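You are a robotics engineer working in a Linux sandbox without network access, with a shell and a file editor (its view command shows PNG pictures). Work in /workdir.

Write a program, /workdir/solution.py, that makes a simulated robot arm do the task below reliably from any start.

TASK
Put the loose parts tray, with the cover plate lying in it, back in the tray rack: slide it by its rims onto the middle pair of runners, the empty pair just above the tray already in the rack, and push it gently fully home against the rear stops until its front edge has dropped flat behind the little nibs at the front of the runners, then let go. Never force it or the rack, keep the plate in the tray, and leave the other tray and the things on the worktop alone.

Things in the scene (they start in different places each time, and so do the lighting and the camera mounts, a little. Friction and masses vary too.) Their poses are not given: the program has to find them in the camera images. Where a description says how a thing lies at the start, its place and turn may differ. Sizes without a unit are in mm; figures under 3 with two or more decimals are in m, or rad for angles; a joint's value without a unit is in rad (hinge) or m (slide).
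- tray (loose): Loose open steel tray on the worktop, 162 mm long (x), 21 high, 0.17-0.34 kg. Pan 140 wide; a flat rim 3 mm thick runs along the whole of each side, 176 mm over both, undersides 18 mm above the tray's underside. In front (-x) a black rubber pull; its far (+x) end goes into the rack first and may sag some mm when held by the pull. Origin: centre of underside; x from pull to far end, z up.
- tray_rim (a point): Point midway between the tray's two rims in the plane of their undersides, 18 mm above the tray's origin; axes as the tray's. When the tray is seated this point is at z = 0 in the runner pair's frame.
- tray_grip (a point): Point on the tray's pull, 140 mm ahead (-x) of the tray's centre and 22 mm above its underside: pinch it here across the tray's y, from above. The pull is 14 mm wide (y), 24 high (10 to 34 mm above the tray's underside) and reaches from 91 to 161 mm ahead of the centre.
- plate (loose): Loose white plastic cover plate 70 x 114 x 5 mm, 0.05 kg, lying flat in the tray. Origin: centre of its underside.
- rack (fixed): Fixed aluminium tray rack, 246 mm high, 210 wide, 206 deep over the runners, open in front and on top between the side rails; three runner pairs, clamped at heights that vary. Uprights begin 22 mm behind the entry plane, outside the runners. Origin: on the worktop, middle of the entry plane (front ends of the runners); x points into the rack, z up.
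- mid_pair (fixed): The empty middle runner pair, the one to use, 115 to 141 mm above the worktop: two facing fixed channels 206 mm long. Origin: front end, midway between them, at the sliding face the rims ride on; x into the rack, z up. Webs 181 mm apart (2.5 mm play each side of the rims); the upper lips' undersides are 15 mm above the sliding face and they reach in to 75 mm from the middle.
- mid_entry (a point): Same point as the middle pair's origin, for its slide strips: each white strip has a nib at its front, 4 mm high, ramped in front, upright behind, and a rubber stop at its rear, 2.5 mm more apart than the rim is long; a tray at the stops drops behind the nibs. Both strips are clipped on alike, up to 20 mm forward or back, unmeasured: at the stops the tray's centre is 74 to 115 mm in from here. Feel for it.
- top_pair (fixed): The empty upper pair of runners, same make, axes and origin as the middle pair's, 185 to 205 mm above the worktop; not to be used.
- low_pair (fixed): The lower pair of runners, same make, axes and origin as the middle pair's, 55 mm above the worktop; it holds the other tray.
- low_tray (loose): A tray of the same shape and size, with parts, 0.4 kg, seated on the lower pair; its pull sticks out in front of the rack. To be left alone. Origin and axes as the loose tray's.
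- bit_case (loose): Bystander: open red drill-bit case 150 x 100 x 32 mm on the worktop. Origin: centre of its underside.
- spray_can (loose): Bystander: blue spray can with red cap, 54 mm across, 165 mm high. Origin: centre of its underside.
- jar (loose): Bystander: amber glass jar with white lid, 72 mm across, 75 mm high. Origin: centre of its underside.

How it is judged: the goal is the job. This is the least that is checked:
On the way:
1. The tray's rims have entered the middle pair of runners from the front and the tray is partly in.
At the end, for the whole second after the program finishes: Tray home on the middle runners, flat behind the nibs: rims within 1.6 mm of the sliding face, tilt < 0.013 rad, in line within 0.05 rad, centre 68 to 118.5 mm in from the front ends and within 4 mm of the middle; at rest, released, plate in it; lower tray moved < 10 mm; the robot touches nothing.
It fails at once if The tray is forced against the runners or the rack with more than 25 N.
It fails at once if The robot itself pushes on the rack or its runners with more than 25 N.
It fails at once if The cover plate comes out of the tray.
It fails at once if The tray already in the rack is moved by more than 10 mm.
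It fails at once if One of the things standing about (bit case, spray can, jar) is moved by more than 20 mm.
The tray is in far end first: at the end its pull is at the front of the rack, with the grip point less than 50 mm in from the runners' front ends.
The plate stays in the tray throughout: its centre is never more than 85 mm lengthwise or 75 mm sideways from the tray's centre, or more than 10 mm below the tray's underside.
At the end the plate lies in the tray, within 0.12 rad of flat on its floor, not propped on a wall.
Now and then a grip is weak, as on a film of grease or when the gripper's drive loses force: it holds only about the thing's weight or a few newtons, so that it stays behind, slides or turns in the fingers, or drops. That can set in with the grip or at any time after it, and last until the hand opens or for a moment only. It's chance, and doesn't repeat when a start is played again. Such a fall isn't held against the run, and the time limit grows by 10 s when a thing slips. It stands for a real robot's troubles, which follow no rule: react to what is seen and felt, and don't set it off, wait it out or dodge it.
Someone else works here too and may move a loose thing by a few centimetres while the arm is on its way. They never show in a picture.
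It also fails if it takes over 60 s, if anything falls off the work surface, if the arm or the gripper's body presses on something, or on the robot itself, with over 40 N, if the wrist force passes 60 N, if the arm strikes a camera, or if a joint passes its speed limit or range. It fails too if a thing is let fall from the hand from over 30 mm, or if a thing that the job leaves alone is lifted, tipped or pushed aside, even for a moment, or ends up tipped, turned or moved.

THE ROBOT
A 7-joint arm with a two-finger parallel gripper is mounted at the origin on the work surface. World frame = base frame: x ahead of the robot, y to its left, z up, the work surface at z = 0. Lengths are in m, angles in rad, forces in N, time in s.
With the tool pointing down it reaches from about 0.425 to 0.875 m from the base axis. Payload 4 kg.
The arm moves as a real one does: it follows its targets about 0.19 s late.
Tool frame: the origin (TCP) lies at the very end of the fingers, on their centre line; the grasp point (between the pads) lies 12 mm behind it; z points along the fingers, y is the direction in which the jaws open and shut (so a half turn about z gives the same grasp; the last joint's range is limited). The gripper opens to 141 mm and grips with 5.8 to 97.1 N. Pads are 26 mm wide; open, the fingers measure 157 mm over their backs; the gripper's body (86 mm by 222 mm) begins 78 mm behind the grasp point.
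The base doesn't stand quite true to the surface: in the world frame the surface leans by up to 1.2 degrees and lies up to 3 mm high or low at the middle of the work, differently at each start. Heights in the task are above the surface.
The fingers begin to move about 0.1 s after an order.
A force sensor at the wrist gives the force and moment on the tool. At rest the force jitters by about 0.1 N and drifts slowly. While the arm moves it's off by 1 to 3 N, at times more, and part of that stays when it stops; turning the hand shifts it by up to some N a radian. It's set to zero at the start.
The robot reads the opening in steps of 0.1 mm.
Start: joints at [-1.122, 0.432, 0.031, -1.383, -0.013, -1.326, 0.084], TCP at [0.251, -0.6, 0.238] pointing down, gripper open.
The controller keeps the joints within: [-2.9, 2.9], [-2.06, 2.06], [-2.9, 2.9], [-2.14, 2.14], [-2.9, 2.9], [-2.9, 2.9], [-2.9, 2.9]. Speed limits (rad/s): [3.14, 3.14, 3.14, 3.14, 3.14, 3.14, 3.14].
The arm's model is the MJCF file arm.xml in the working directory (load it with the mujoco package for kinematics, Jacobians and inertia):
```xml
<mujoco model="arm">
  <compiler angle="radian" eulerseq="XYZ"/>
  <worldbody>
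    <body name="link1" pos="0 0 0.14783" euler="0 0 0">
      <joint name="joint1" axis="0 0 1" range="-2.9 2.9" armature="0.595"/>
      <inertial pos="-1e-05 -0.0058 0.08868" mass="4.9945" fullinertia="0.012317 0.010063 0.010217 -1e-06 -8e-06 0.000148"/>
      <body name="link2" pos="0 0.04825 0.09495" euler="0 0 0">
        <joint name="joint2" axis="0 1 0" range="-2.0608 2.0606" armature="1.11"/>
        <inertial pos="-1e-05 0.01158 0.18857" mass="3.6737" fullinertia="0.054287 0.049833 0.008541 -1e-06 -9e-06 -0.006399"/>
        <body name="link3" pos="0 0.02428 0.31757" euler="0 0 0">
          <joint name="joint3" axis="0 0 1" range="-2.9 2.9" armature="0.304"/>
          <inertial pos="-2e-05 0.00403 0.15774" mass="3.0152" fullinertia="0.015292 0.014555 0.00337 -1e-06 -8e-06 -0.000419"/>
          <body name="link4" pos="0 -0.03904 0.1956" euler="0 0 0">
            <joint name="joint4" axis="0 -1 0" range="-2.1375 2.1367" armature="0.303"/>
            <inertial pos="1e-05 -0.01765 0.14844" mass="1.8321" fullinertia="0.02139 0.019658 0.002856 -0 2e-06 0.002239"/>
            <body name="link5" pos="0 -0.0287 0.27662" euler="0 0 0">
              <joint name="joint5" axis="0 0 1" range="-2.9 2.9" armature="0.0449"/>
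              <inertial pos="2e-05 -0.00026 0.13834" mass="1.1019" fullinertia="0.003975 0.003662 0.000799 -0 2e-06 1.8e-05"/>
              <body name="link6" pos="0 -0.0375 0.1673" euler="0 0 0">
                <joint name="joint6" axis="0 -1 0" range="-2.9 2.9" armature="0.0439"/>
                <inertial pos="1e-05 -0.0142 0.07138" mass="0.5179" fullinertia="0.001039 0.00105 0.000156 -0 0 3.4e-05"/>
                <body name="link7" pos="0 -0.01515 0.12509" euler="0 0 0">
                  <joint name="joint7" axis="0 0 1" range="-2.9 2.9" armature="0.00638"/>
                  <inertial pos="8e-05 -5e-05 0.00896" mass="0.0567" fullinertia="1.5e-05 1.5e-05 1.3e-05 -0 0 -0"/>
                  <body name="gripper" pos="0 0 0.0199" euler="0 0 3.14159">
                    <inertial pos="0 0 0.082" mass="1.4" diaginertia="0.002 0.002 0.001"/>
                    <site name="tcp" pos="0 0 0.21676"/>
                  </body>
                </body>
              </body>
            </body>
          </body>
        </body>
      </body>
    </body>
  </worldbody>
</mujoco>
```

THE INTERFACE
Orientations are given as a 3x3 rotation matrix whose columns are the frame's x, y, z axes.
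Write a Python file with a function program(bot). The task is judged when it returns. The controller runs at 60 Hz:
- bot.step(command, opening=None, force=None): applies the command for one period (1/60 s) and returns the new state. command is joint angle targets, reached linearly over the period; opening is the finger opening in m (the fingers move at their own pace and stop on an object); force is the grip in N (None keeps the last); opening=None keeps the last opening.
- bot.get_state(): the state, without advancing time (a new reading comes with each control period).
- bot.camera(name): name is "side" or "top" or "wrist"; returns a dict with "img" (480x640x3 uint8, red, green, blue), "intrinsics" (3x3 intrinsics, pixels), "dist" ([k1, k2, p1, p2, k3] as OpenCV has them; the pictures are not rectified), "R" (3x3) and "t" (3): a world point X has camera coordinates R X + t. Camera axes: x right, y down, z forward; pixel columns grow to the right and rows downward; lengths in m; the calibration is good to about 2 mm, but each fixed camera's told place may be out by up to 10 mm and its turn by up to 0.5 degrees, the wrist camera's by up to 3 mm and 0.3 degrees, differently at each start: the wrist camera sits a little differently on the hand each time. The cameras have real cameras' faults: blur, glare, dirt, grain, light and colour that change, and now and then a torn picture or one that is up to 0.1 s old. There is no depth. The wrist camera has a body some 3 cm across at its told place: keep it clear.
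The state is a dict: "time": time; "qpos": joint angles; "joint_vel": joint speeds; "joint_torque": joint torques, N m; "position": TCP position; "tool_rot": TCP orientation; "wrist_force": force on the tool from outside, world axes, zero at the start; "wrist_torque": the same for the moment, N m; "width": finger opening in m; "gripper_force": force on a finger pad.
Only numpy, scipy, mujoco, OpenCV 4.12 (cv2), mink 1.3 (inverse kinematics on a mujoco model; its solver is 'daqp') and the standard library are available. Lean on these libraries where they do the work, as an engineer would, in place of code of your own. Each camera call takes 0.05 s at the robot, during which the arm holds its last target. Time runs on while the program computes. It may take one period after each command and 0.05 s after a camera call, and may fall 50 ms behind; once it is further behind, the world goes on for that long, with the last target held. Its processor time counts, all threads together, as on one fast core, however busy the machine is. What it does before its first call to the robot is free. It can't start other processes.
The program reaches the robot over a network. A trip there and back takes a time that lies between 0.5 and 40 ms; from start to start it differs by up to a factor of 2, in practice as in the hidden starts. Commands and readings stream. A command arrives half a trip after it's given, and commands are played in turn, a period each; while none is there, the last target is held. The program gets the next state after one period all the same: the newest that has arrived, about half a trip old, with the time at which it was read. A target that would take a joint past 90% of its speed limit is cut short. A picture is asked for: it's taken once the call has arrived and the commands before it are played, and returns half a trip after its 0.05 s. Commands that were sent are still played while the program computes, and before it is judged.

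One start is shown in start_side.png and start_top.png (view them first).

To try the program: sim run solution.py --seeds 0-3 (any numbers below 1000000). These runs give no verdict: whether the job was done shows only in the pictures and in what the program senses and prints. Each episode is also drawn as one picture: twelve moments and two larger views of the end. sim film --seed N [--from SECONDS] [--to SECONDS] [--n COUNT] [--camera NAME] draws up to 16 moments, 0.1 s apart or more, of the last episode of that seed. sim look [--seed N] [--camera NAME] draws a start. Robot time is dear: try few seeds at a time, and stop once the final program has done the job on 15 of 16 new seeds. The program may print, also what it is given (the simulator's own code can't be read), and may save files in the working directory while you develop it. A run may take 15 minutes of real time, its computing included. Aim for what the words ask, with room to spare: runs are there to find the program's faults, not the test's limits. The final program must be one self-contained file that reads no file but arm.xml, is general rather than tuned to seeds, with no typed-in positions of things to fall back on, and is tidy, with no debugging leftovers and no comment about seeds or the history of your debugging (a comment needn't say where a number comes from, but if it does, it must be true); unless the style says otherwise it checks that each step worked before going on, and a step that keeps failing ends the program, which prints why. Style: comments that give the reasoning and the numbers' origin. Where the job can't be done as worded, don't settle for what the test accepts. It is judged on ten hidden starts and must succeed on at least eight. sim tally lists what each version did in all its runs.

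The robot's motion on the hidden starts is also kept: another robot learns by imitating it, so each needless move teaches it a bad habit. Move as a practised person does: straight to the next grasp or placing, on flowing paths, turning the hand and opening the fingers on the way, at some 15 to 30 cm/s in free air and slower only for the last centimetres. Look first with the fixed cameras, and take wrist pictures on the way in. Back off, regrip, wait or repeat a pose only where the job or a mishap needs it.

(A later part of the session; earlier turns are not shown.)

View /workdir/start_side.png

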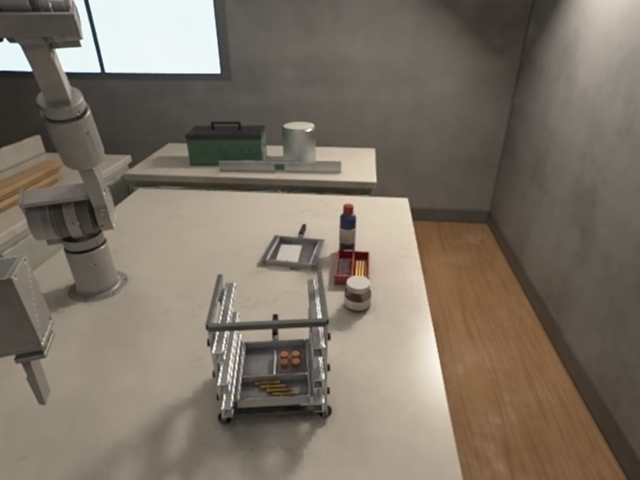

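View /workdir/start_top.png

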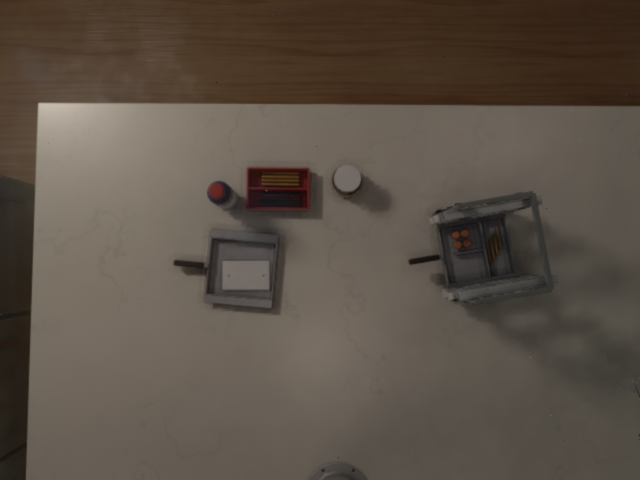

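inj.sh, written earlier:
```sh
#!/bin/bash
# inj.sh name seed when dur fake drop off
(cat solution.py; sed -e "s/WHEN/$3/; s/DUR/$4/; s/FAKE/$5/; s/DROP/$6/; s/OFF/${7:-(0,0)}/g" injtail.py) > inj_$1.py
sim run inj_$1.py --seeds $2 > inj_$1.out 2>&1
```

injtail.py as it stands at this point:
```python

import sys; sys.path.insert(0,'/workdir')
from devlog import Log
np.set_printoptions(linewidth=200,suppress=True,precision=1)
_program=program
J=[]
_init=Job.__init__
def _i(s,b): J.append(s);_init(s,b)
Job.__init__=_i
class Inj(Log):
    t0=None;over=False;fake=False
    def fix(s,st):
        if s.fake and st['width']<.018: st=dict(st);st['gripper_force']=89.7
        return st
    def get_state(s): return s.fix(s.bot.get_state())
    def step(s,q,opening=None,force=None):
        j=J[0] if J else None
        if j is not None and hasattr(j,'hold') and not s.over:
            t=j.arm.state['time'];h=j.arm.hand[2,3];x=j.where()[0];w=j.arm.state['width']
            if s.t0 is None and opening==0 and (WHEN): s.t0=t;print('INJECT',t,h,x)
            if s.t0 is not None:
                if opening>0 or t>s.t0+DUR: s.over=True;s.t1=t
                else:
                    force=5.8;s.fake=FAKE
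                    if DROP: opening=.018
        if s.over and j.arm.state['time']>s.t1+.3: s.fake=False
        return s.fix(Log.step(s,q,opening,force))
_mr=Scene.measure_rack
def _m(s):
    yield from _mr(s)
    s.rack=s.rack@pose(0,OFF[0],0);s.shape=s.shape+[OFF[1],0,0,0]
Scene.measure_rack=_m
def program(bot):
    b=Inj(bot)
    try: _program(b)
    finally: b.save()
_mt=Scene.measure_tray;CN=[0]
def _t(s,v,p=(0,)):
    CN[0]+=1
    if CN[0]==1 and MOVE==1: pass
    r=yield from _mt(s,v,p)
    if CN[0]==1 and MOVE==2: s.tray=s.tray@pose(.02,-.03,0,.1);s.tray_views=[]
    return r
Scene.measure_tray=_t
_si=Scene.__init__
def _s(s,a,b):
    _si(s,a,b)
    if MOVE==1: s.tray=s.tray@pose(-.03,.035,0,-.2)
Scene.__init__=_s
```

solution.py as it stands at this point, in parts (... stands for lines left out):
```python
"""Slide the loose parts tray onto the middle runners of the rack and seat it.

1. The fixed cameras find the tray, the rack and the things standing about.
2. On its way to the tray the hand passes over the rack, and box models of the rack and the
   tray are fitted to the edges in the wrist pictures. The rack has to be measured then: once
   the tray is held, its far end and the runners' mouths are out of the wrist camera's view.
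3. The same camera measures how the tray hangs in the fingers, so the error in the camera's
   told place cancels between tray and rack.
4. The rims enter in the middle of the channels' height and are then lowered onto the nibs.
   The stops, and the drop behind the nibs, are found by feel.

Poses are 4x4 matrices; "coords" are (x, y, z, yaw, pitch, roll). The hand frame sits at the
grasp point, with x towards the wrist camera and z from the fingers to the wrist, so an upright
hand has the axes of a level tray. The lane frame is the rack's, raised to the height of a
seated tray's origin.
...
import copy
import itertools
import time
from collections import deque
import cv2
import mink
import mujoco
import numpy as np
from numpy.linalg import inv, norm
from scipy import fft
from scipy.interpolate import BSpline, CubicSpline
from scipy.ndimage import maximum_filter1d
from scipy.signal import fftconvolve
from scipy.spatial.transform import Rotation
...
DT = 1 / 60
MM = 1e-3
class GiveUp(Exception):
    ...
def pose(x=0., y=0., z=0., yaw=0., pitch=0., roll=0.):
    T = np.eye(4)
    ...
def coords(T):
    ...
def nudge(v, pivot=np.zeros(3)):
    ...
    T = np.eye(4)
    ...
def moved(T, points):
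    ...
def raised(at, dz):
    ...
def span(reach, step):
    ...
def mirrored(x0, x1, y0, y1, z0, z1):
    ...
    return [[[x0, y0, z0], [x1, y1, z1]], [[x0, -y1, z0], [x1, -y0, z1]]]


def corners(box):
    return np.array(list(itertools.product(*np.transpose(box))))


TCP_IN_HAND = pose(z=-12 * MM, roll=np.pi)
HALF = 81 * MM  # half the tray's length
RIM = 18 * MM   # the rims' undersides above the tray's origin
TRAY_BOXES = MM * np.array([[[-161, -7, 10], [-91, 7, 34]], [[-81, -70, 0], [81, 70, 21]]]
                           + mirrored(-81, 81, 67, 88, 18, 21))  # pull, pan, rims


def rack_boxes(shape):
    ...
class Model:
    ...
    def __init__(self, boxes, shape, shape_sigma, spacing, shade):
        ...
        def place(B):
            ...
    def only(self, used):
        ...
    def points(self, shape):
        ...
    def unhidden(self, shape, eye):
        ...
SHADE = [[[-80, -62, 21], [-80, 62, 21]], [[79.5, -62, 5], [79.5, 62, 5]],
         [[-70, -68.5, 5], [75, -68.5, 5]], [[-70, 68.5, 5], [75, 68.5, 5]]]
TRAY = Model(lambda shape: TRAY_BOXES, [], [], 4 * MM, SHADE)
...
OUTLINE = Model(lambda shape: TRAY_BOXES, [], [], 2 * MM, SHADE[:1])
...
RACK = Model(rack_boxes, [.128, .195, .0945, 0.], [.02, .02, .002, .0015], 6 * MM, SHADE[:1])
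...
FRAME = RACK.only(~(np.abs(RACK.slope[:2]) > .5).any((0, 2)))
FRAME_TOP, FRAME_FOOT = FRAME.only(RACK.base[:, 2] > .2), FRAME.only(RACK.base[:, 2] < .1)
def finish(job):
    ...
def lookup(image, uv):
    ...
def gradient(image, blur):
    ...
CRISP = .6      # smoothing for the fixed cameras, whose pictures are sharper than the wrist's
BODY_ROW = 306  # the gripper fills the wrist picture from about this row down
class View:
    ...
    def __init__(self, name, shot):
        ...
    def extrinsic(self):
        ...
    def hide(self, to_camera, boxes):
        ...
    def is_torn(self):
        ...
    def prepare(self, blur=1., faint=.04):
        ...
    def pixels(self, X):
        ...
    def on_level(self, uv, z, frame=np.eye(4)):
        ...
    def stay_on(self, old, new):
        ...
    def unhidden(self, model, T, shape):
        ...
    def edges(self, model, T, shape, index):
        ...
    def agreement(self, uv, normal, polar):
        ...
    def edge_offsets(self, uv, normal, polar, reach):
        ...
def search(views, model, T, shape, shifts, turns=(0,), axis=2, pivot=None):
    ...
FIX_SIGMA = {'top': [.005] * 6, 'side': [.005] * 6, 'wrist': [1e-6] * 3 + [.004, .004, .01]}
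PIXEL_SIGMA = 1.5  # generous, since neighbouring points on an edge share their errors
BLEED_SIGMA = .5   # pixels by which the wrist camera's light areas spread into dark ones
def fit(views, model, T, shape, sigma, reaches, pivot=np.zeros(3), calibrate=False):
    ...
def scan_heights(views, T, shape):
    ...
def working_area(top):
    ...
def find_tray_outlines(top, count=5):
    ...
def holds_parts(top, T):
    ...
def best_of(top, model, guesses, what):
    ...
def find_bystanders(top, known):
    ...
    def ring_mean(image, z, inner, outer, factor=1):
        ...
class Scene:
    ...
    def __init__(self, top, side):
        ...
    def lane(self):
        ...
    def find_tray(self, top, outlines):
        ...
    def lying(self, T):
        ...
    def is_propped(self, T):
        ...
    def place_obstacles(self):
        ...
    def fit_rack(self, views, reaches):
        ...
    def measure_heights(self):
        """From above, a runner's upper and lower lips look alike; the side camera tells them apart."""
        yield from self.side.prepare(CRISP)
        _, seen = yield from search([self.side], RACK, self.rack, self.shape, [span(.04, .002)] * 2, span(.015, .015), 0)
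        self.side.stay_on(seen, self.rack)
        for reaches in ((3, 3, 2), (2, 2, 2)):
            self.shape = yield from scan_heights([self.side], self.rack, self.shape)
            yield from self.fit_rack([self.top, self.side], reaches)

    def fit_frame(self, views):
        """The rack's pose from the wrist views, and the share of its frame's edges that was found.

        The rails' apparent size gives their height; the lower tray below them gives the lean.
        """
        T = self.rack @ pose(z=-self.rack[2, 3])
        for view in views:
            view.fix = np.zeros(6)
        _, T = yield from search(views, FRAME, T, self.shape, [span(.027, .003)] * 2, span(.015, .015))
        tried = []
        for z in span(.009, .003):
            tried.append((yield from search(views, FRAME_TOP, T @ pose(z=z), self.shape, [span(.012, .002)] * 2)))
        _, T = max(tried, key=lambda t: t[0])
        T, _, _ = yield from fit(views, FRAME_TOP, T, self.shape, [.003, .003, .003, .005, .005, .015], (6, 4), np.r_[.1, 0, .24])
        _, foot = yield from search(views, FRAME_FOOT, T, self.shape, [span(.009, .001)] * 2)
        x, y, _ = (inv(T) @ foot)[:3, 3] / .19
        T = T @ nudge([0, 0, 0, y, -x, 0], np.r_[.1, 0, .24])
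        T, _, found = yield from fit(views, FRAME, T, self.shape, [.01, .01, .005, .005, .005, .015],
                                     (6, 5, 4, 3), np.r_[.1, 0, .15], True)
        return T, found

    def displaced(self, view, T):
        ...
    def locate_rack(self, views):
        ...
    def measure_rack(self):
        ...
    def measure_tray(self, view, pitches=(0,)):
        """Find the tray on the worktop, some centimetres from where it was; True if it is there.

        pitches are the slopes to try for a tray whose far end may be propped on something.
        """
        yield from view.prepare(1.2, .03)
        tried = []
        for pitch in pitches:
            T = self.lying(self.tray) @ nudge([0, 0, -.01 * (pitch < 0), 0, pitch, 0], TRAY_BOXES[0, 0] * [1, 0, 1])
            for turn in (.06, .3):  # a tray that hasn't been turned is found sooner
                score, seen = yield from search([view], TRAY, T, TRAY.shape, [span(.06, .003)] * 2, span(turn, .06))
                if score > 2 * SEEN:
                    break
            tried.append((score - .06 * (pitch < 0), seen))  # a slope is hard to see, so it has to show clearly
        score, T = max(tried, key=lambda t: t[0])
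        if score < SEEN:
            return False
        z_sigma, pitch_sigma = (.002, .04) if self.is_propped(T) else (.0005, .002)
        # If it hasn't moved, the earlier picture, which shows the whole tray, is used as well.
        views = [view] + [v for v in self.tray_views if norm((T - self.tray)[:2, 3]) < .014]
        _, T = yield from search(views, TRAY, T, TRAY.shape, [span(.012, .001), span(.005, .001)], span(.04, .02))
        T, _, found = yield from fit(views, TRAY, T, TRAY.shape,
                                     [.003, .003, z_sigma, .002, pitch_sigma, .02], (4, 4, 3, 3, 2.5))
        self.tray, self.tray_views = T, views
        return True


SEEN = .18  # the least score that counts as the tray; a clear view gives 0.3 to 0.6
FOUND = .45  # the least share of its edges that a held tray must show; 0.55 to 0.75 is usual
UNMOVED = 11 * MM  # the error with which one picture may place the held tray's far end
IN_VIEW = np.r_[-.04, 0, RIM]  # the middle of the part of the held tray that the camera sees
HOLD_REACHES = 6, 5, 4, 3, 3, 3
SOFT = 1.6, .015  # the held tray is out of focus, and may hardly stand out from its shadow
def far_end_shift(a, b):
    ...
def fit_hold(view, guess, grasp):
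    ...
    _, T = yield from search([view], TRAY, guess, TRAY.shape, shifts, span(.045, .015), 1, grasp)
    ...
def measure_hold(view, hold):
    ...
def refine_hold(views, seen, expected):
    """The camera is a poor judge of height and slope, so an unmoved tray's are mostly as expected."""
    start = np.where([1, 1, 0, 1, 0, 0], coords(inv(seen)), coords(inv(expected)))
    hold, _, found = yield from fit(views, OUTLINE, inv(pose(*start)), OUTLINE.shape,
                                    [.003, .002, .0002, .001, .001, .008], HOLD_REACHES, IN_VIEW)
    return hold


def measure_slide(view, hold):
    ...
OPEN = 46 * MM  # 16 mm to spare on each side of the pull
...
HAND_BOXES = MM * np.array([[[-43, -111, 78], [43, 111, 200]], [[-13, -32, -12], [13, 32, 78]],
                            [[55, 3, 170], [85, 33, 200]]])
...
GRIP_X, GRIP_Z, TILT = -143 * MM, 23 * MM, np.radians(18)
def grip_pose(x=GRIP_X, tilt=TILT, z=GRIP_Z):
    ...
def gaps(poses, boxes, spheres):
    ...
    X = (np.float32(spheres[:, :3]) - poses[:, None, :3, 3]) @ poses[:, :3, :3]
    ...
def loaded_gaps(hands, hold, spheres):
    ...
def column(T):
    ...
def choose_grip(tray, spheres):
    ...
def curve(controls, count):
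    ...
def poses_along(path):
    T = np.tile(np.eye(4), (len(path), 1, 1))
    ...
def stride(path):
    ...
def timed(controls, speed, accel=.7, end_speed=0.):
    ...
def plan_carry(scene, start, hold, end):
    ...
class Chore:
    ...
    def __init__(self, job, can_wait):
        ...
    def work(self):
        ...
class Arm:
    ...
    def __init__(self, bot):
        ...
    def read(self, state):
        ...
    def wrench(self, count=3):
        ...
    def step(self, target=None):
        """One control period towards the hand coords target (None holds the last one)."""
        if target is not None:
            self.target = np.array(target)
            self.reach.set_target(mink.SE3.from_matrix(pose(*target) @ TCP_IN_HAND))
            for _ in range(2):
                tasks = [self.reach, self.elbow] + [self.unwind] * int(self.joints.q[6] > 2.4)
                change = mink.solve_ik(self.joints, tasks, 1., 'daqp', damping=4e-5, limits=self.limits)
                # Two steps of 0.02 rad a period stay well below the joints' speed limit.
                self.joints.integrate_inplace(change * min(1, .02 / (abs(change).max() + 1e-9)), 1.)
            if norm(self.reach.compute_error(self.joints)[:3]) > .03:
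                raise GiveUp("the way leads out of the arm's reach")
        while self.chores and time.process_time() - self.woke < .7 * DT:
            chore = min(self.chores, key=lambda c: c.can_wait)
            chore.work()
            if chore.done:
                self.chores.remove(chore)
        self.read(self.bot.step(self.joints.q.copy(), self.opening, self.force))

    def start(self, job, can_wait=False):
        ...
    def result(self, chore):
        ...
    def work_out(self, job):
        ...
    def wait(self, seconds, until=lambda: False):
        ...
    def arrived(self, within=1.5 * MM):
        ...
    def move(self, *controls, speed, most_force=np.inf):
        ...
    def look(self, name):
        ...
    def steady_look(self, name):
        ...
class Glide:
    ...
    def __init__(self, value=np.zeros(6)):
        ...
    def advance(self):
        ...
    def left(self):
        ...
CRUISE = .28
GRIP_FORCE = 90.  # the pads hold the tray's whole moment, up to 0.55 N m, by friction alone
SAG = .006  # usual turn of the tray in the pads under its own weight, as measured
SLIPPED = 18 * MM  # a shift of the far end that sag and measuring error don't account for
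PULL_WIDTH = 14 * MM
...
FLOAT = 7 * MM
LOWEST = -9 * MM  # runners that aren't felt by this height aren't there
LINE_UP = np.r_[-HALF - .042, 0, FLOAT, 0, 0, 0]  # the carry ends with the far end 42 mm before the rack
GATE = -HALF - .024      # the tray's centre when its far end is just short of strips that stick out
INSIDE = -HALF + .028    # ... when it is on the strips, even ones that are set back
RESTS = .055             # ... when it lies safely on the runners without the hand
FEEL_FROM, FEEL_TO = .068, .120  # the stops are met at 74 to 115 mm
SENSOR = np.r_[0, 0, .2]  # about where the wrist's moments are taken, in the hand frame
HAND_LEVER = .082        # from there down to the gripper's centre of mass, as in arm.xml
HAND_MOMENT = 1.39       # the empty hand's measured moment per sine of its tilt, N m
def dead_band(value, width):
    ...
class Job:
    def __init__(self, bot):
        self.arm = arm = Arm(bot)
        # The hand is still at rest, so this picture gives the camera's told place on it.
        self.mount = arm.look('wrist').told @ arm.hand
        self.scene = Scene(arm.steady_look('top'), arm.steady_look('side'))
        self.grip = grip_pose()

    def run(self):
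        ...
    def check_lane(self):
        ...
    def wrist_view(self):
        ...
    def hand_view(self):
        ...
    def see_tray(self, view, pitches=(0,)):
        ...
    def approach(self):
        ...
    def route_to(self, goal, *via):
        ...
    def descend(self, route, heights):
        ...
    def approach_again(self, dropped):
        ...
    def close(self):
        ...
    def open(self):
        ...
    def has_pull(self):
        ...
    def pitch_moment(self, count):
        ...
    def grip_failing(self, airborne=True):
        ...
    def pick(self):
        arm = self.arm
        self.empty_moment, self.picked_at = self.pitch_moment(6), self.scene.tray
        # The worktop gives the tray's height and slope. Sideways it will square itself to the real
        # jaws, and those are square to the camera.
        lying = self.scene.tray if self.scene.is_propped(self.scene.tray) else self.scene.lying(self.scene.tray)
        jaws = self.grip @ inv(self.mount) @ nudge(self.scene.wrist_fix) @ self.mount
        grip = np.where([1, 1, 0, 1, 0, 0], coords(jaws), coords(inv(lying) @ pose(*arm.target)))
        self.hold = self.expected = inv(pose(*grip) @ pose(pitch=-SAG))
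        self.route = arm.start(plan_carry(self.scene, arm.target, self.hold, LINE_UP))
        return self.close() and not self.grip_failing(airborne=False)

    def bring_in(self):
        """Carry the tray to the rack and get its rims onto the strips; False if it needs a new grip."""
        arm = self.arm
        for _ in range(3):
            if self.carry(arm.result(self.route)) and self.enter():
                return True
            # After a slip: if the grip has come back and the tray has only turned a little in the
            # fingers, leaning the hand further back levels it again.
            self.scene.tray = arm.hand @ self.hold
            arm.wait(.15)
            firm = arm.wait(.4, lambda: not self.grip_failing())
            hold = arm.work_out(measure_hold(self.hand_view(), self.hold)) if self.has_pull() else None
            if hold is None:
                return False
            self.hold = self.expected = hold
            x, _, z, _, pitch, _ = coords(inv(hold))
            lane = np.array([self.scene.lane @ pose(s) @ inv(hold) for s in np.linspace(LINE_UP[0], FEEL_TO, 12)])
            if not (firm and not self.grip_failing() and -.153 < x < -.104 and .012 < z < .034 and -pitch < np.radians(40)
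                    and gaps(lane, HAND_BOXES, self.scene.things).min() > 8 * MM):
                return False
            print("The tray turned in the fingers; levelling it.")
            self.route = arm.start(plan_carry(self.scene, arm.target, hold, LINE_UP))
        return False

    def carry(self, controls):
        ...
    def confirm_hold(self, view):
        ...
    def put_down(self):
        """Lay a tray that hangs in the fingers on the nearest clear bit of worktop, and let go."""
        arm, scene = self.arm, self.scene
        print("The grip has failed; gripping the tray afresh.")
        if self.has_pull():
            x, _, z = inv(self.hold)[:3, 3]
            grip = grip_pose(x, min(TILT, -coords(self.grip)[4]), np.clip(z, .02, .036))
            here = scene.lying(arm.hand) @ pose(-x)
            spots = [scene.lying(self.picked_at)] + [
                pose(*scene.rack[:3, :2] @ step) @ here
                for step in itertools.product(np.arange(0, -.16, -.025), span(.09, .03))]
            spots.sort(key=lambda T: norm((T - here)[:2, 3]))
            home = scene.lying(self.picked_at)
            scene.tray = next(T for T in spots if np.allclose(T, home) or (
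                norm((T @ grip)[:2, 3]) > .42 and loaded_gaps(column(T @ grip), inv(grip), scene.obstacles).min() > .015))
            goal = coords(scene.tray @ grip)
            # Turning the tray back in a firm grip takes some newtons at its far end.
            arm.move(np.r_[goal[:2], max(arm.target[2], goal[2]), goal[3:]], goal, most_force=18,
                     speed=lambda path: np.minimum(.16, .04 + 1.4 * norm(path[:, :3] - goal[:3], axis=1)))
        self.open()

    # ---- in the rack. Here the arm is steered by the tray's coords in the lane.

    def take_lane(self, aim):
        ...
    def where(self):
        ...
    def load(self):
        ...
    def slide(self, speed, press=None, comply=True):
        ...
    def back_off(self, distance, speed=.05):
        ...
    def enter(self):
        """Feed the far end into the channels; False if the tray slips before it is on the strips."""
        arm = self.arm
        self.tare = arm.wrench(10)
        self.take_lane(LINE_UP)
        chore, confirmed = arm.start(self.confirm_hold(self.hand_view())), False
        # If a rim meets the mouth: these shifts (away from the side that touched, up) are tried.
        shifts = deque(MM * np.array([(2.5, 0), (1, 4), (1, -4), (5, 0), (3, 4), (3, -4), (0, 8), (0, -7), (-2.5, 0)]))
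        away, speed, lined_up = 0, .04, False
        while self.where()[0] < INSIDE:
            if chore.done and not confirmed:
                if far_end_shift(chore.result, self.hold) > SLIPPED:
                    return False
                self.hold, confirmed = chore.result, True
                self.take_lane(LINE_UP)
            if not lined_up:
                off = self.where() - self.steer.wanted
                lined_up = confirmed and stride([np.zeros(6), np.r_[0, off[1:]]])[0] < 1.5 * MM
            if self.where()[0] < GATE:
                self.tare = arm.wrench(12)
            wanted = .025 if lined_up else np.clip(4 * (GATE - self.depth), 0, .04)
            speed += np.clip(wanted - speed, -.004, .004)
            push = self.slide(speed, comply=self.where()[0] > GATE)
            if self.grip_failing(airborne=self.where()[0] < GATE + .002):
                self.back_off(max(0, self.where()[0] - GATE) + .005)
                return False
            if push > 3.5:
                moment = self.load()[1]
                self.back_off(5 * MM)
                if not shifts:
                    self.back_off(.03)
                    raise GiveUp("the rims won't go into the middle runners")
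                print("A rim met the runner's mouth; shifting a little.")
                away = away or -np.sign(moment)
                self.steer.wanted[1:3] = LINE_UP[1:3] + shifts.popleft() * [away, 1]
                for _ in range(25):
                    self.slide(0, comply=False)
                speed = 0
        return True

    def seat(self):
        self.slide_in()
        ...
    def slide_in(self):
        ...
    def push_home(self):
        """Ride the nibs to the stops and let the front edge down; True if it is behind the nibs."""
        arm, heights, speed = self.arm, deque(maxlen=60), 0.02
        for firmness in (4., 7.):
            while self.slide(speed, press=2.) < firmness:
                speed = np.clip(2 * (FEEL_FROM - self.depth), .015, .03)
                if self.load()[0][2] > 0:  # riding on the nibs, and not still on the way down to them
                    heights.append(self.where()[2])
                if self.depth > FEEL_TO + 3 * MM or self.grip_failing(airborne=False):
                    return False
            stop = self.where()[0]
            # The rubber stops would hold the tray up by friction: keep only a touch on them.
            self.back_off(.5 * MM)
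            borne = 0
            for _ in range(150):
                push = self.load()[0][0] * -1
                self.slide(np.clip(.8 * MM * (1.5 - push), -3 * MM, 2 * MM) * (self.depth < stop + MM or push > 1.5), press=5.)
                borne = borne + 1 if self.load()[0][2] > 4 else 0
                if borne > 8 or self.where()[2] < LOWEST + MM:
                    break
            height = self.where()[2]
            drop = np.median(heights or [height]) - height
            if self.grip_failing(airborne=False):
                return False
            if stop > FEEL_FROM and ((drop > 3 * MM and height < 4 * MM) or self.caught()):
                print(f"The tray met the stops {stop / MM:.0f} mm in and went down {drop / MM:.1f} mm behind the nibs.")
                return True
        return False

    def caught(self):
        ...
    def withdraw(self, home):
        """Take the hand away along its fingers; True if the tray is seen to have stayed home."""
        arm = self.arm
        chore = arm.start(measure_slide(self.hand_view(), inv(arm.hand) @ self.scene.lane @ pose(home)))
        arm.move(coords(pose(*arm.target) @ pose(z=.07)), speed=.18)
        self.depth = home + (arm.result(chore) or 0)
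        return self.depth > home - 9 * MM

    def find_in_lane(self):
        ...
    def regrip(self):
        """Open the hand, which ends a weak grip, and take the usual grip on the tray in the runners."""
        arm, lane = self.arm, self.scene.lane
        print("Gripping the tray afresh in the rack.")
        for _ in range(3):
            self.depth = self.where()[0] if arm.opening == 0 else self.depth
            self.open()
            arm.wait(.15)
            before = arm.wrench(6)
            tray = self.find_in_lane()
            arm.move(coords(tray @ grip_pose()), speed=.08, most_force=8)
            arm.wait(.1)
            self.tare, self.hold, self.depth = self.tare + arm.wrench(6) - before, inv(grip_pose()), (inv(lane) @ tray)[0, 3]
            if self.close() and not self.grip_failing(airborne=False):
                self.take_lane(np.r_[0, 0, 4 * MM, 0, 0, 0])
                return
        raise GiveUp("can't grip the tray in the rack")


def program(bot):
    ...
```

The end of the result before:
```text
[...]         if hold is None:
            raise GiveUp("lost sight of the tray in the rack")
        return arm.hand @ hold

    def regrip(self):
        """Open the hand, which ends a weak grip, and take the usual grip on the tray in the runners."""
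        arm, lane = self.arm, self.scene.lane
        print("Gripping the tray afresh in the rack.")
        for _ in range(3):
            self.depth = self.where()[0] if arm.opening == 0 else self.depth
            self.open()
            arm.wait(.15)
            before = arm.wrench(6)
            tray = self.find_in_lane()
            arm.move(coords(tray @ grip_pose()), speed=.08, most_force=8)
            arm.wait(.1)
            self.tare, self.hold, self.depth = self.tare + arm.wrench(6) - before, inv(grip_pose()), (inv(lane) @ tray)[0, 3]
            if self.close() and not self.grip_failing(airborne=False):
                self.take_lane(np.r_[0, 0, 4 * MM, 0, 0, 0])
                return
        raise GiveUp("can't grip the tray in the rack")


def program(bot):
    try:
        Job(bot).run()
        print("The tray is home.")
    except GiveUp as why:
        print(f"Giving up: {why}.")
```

```bash
cd /workdir && cat > e15.py <<'EOF'
exec(open('ed.py').read())
rep('''3. The same camera measures how the tray hangs in the fingers, so the error in the camera's
   told place cancels between tray and rack.
''','''3. The same camera measures where the tray sits in the fingers, so the error in the camera's
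   told place cancels between tray and rack. Its height and slope are known from the worktop.
''')
rep('''        _, seen = yield from search([self.side], RACK, self.rack, self.shape, [span(.04, .002)] * 2, span(.015, .015), 0)
''','''        shifts = [span(.04, .002)] * 2
        _, seen = yield from search([self.side], RACK, self.rack, self.shape, shifts, span(.015, .015), axis=0)
''')
rep('''        T, _, _ = yield from fit(views, FRAME_TOP, T, self.shape, [.003, .003, .003, .005, .005, .015], (6, 4), np.r_[.1, 0, .24])
''','''        rails = np.r_[.1, 0, .24]  # their middle
        T, _, _ = yield from fit(views, FRAME_TOP, T, self.shape, [.003, .003, .003, .005, .005, .015], (6, 4), rails)
''')
rep('''        x, y, _ = (inv(T) @ foot)[:3, 3] / .19
        T = T @ nudge([0, 0, 0, y, -x, 0], np.r_[.1, 0, .24])
''','''        x, y, _ = (inv(T) @ foot)[:3, 3] / (rails[2] - .055)
        T = T @ nudge([0, 0, 0, y, -x, 0], rails)
''')
rep('''        T, _, found = yield from fit(views, TRAY, T, TRAY.shape,
                                     [.003, .003, z_sigma, .002, pitch_sigma, .02], (4, 4, 3, 3, 2.5))''','''        T, _, _ = yield from fit(views, TRAY, T, TRAY.shape,
                                 [.003, .003, z_sigma, .002, pitch_sigma, .02], (4, 4, 3, 3, 2.5))''')
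rep('''    hold, _, found = yield from fit(views, OUTLINE, inv(pose(*start)), OUTLINE.shape,
                                    [.003,''','''    hold, _, _ = yield from fit(views, OUTLINE, inv(pose(*start)), OUTLINE.shape,
                                [.003,''')
rep("np.where([1, 1, 0, 1, 0, 0], coords(inv(seen))","np.where(IN_PLAN, coords(inv(seen))")
rep("np.where([1, 1, 0, 1, 0, 0], coords(jaws)","np.where(IN_PLAN, coords(jaws)")
rep("TCP_IN_HAND = ","IN_PLAN = [1, 1, 0, 1, 0, 0]  # the coords that show in a plan view: x, y and yaw\nTCP_IN_HAND = ")
rep('''            if not (firm and not self.grip_failing() and -.153 < x < -.104 and .012 < z < .034 and -pitch < np.radians(40)
                    and gaps(lane, HAND_BOXES, self.scene.things).min() > 8 * MM):
''','''            well_on_pull = -.153 < x < -.104 and .012 < z < .034
            has_room = -pitch < np.radians(40) and gaps(lane, HAND_BOXES, self.scene.things).min() > 8 * MM
            if not (firm and well_on_pull and has_room) or self.grip_failing():
''')
between('''            spots = [scene.lying(self.picked_at)] + [''','''            goal = coords(scene.tray @ grip)
            # Turning''','''            home = scene.lying(self.picked_at)

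            def is_clear(T):
                within_reach = norm((T @ grip)[:2, 3]) > .42
                return within_reach and loaded_gaps(column(T @ grip), inv(grip), scene.obstacles).min() > .015

            spots = [home] + [pose(*scene.rack[:3, :2] @ step) @ here
                              for step in itertools.product(np.arange(0, -.16, -.025), span(.09, .03))]
            spots.sort(key=lambda T: norm((T - here)[:2, 3]))
            scene.tray = next(T for T in spots if T is home or is_clear(T))
''')
rep('print("The grip has failed; gripping the tray afresh.")','print("No good grip on the tray; taking a fresh one on the worktop.")')
rep("away, speed, lined_up = 0, .04, False","away, speed, lined_up, resting = 0, .04, False, False")
rep('''            if self.grip_failing(airborne=self.where()[0] < GATE + .002):
                self.back_off(max(0, self.where()[0] - GATE) + .005)
                return False
            if push > 3.5:
                moment = self.load()[1]
                self.back_off(5 * MM)
''','''            slipped = self.grip_failing(airborne=self.where()[0] < GATE + .002)
            if not (slipped or resting) and self.where()[0] < -HALF + .005 and self.grip_failing():
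                # Strips that stick out may bear the far end here; or it has fallen in front of them.
                arm.wait(.15)
                hold = arm.work_out(measure_hold(self.hand_view(), self.hold))
                resting, speed = True, 0
                slipped = hold is None or far_end_shift(hold, self.hold) > SLIPPED
            if slipped:
                self.back_off(max(0, self.where()[0] - GATE) + .005)
                return False
            if push > 3.5:
                moment = self.load()[1]
                self.back_off(5 * MM)
''')
rep('''                for _ in range(25):
                    self.slide(0, comply=False)
                speed = 0
''','''                for _ in range(25):
                    self.slide(0, comply=False)
                speed = 0
                if self.steer.wanted[2] > FLOAT and self.grip_failing():  # the far end hasn't come up with the hand
                    self.back_off(max(0, self.where()[0] - GATE) + .005)
                    return False
''')
rep("arm, heights, speed = self.arm, deque(maxlen=60), 0.02","heights, speed = deque(maxlen=60), .02")
rep('''                push = self.load()[0][0] * -1
                self.slide(np.clip(.8 * MM * (1.5 - push), -3 * MM, 2 * MM) * (self.depth < stop + MM or push > 1.5), press=5.)
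''','''                creep = np.clip(.8 * MM * (1.5 + self.load()[0][0]), -3 * MM, 2 * MM * (self.depth < stop + MM))
                self.slide(creep, press=5.)
''')
rep('''            self.tare, self.hold, self.depth = self.tare + arm.wrench(6) - before, inv(grip_pose()), (inv(lane) @ tray)[0, 3]
''','''            self.tare = self.tare + arm.wrench(6) - before  # turning the hand shifts the sensor's zero
            self.hold, self.depth = inv(grip_pose()), (inv(lane) @ tray)[0, 3]
''')
rep("True if the tray is seen to have stayed home.","False if the tray is seen to have come back out.")
rep('''        if target is not None:
            self.target = np.array(target)
''','''        if self.state['time'] > 70:  # the 60 s allowed, and the 10 s that a slip adds
            raise GiveUp("time has run out")
        if target is not None:
            self.target = np.array(target)
''')
rep('''        self.grip = grip_pose()

    def run''','''        self.grip = grip_pose()  # the hand in the tray's frame, as planned
        self.hold = None         # the tray in the hand's frame, as it is

    def run''')
save()
EOF
python e15.py; python -m pyflakes solution.py; awk 'length>120{print FNR": "length}' solution.py
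sed -i "s/hasattr(j,'hold')/getattr(j,'hold',None) is not None/" injtail.py
./inj.sh Q 4 "h>.1 and x>-.097" 99 True False &
./inj.sh R 27 "h>.1 and x>-.078" 99 True False &
./inj.sh S 31 "h>.1" .04 True False &
wait; cat inj_[QRS].out; sim tally | tail -5
```

```text
seed 4: ran (25.32 s, 0.07 s of it while the program computed)
  peaks (forces smoothed over 0.04 s; joint_speed as a share of its limit): {'wrist_N': 5.85, 'joint_speed': 0.32}
  printed:
    INJECT 7.7417 0.10022777356030294 -0.07853119152499247
    No good grip on the tray; taking a fresh one on the worktop.
    The tray met the stops 113 mm in and went down 4.1 mm behind the nibs.
    The tray is home.
    log /workdir/data/log_21981_29099.pkl
seed 4 drawn, picture: /workdir/pics/film_48_4.png
1 run
seed 27: ran (23.37 s, 0.1 s of it while the program computed)
  peaks (forces smoothed over 0.04 s; joint_speed as a share of its limit): {'wrist_N': 7.66, 'joint_speed': 0.32}
  printed:
    INJECT 11.3083 0.14131309818679794 -0.07791222273345105
    A rim met the runner's mouth; shifting a little.
    A rim met the runner's mouth; shifting a little.
    A rim met the runner's mouth; shifting a little.
    A rim met the runner's mouth; shifting a little.
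    A rim met the runner's mouth; shifting a little.
    A rim met the runner's mouth; shifting a little.
    A rim met the runner's mouth; shifting a little.
    A rim met the runner's mouth; shifting a little.
    A rim met the runner's mouth; shifting a little.
    Giving up: the rims won't go into the middle runners.
    log /workdir/data/log_21974_29103.pkl
seed 27 drawn, picture: /workdir/pics/film_49_27.png
1 run
seed 31: ran (21.25 s, 0.08 s of it while the program computed)
  peaks (forces smoothed over 0.04 s; joint_speed as a share of its limit): {'wrist_N': 7.93, 'joint_speed': 0.35}
  printed:
    INJECT 8.05 0.10186569034094564 -0.49183546223037145
    The tray turned in the fingers; levelling it.
    The tray met the stops 87 mm in and went down 4.0 mm behind the nibs.
    The tray is home.
    log /workdir/data/log_21975_29100.pkl
seed 31 drawn, picture: /workdir/pics/film_47_31.png
1 run
version 23, inj_N.py: 1 runs, on seeds 29; peak wrist force 9 N, highest fall 40 mm, largest shift of a thing to be left alone 0 mm
version 24, inj_R.py: 1 runs, on seeds 27; peak wrist force 8 N, highest fall 6 mm, largest shift of a thing to be left alone 0 mm
version 25, inj_S.py: 1 runs, on seeds 31; peak wrist force 8 N, highest fall 1 mm, largest shift of a thing to be left alone 0 mm
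version 26, inj_Q.py: 1 runs, on seeds 4; peak wrist force 6 N, highest fall 32 mm, largest shift of a thing to be left alone 7 mm
The program as it stands hasn't run.
```

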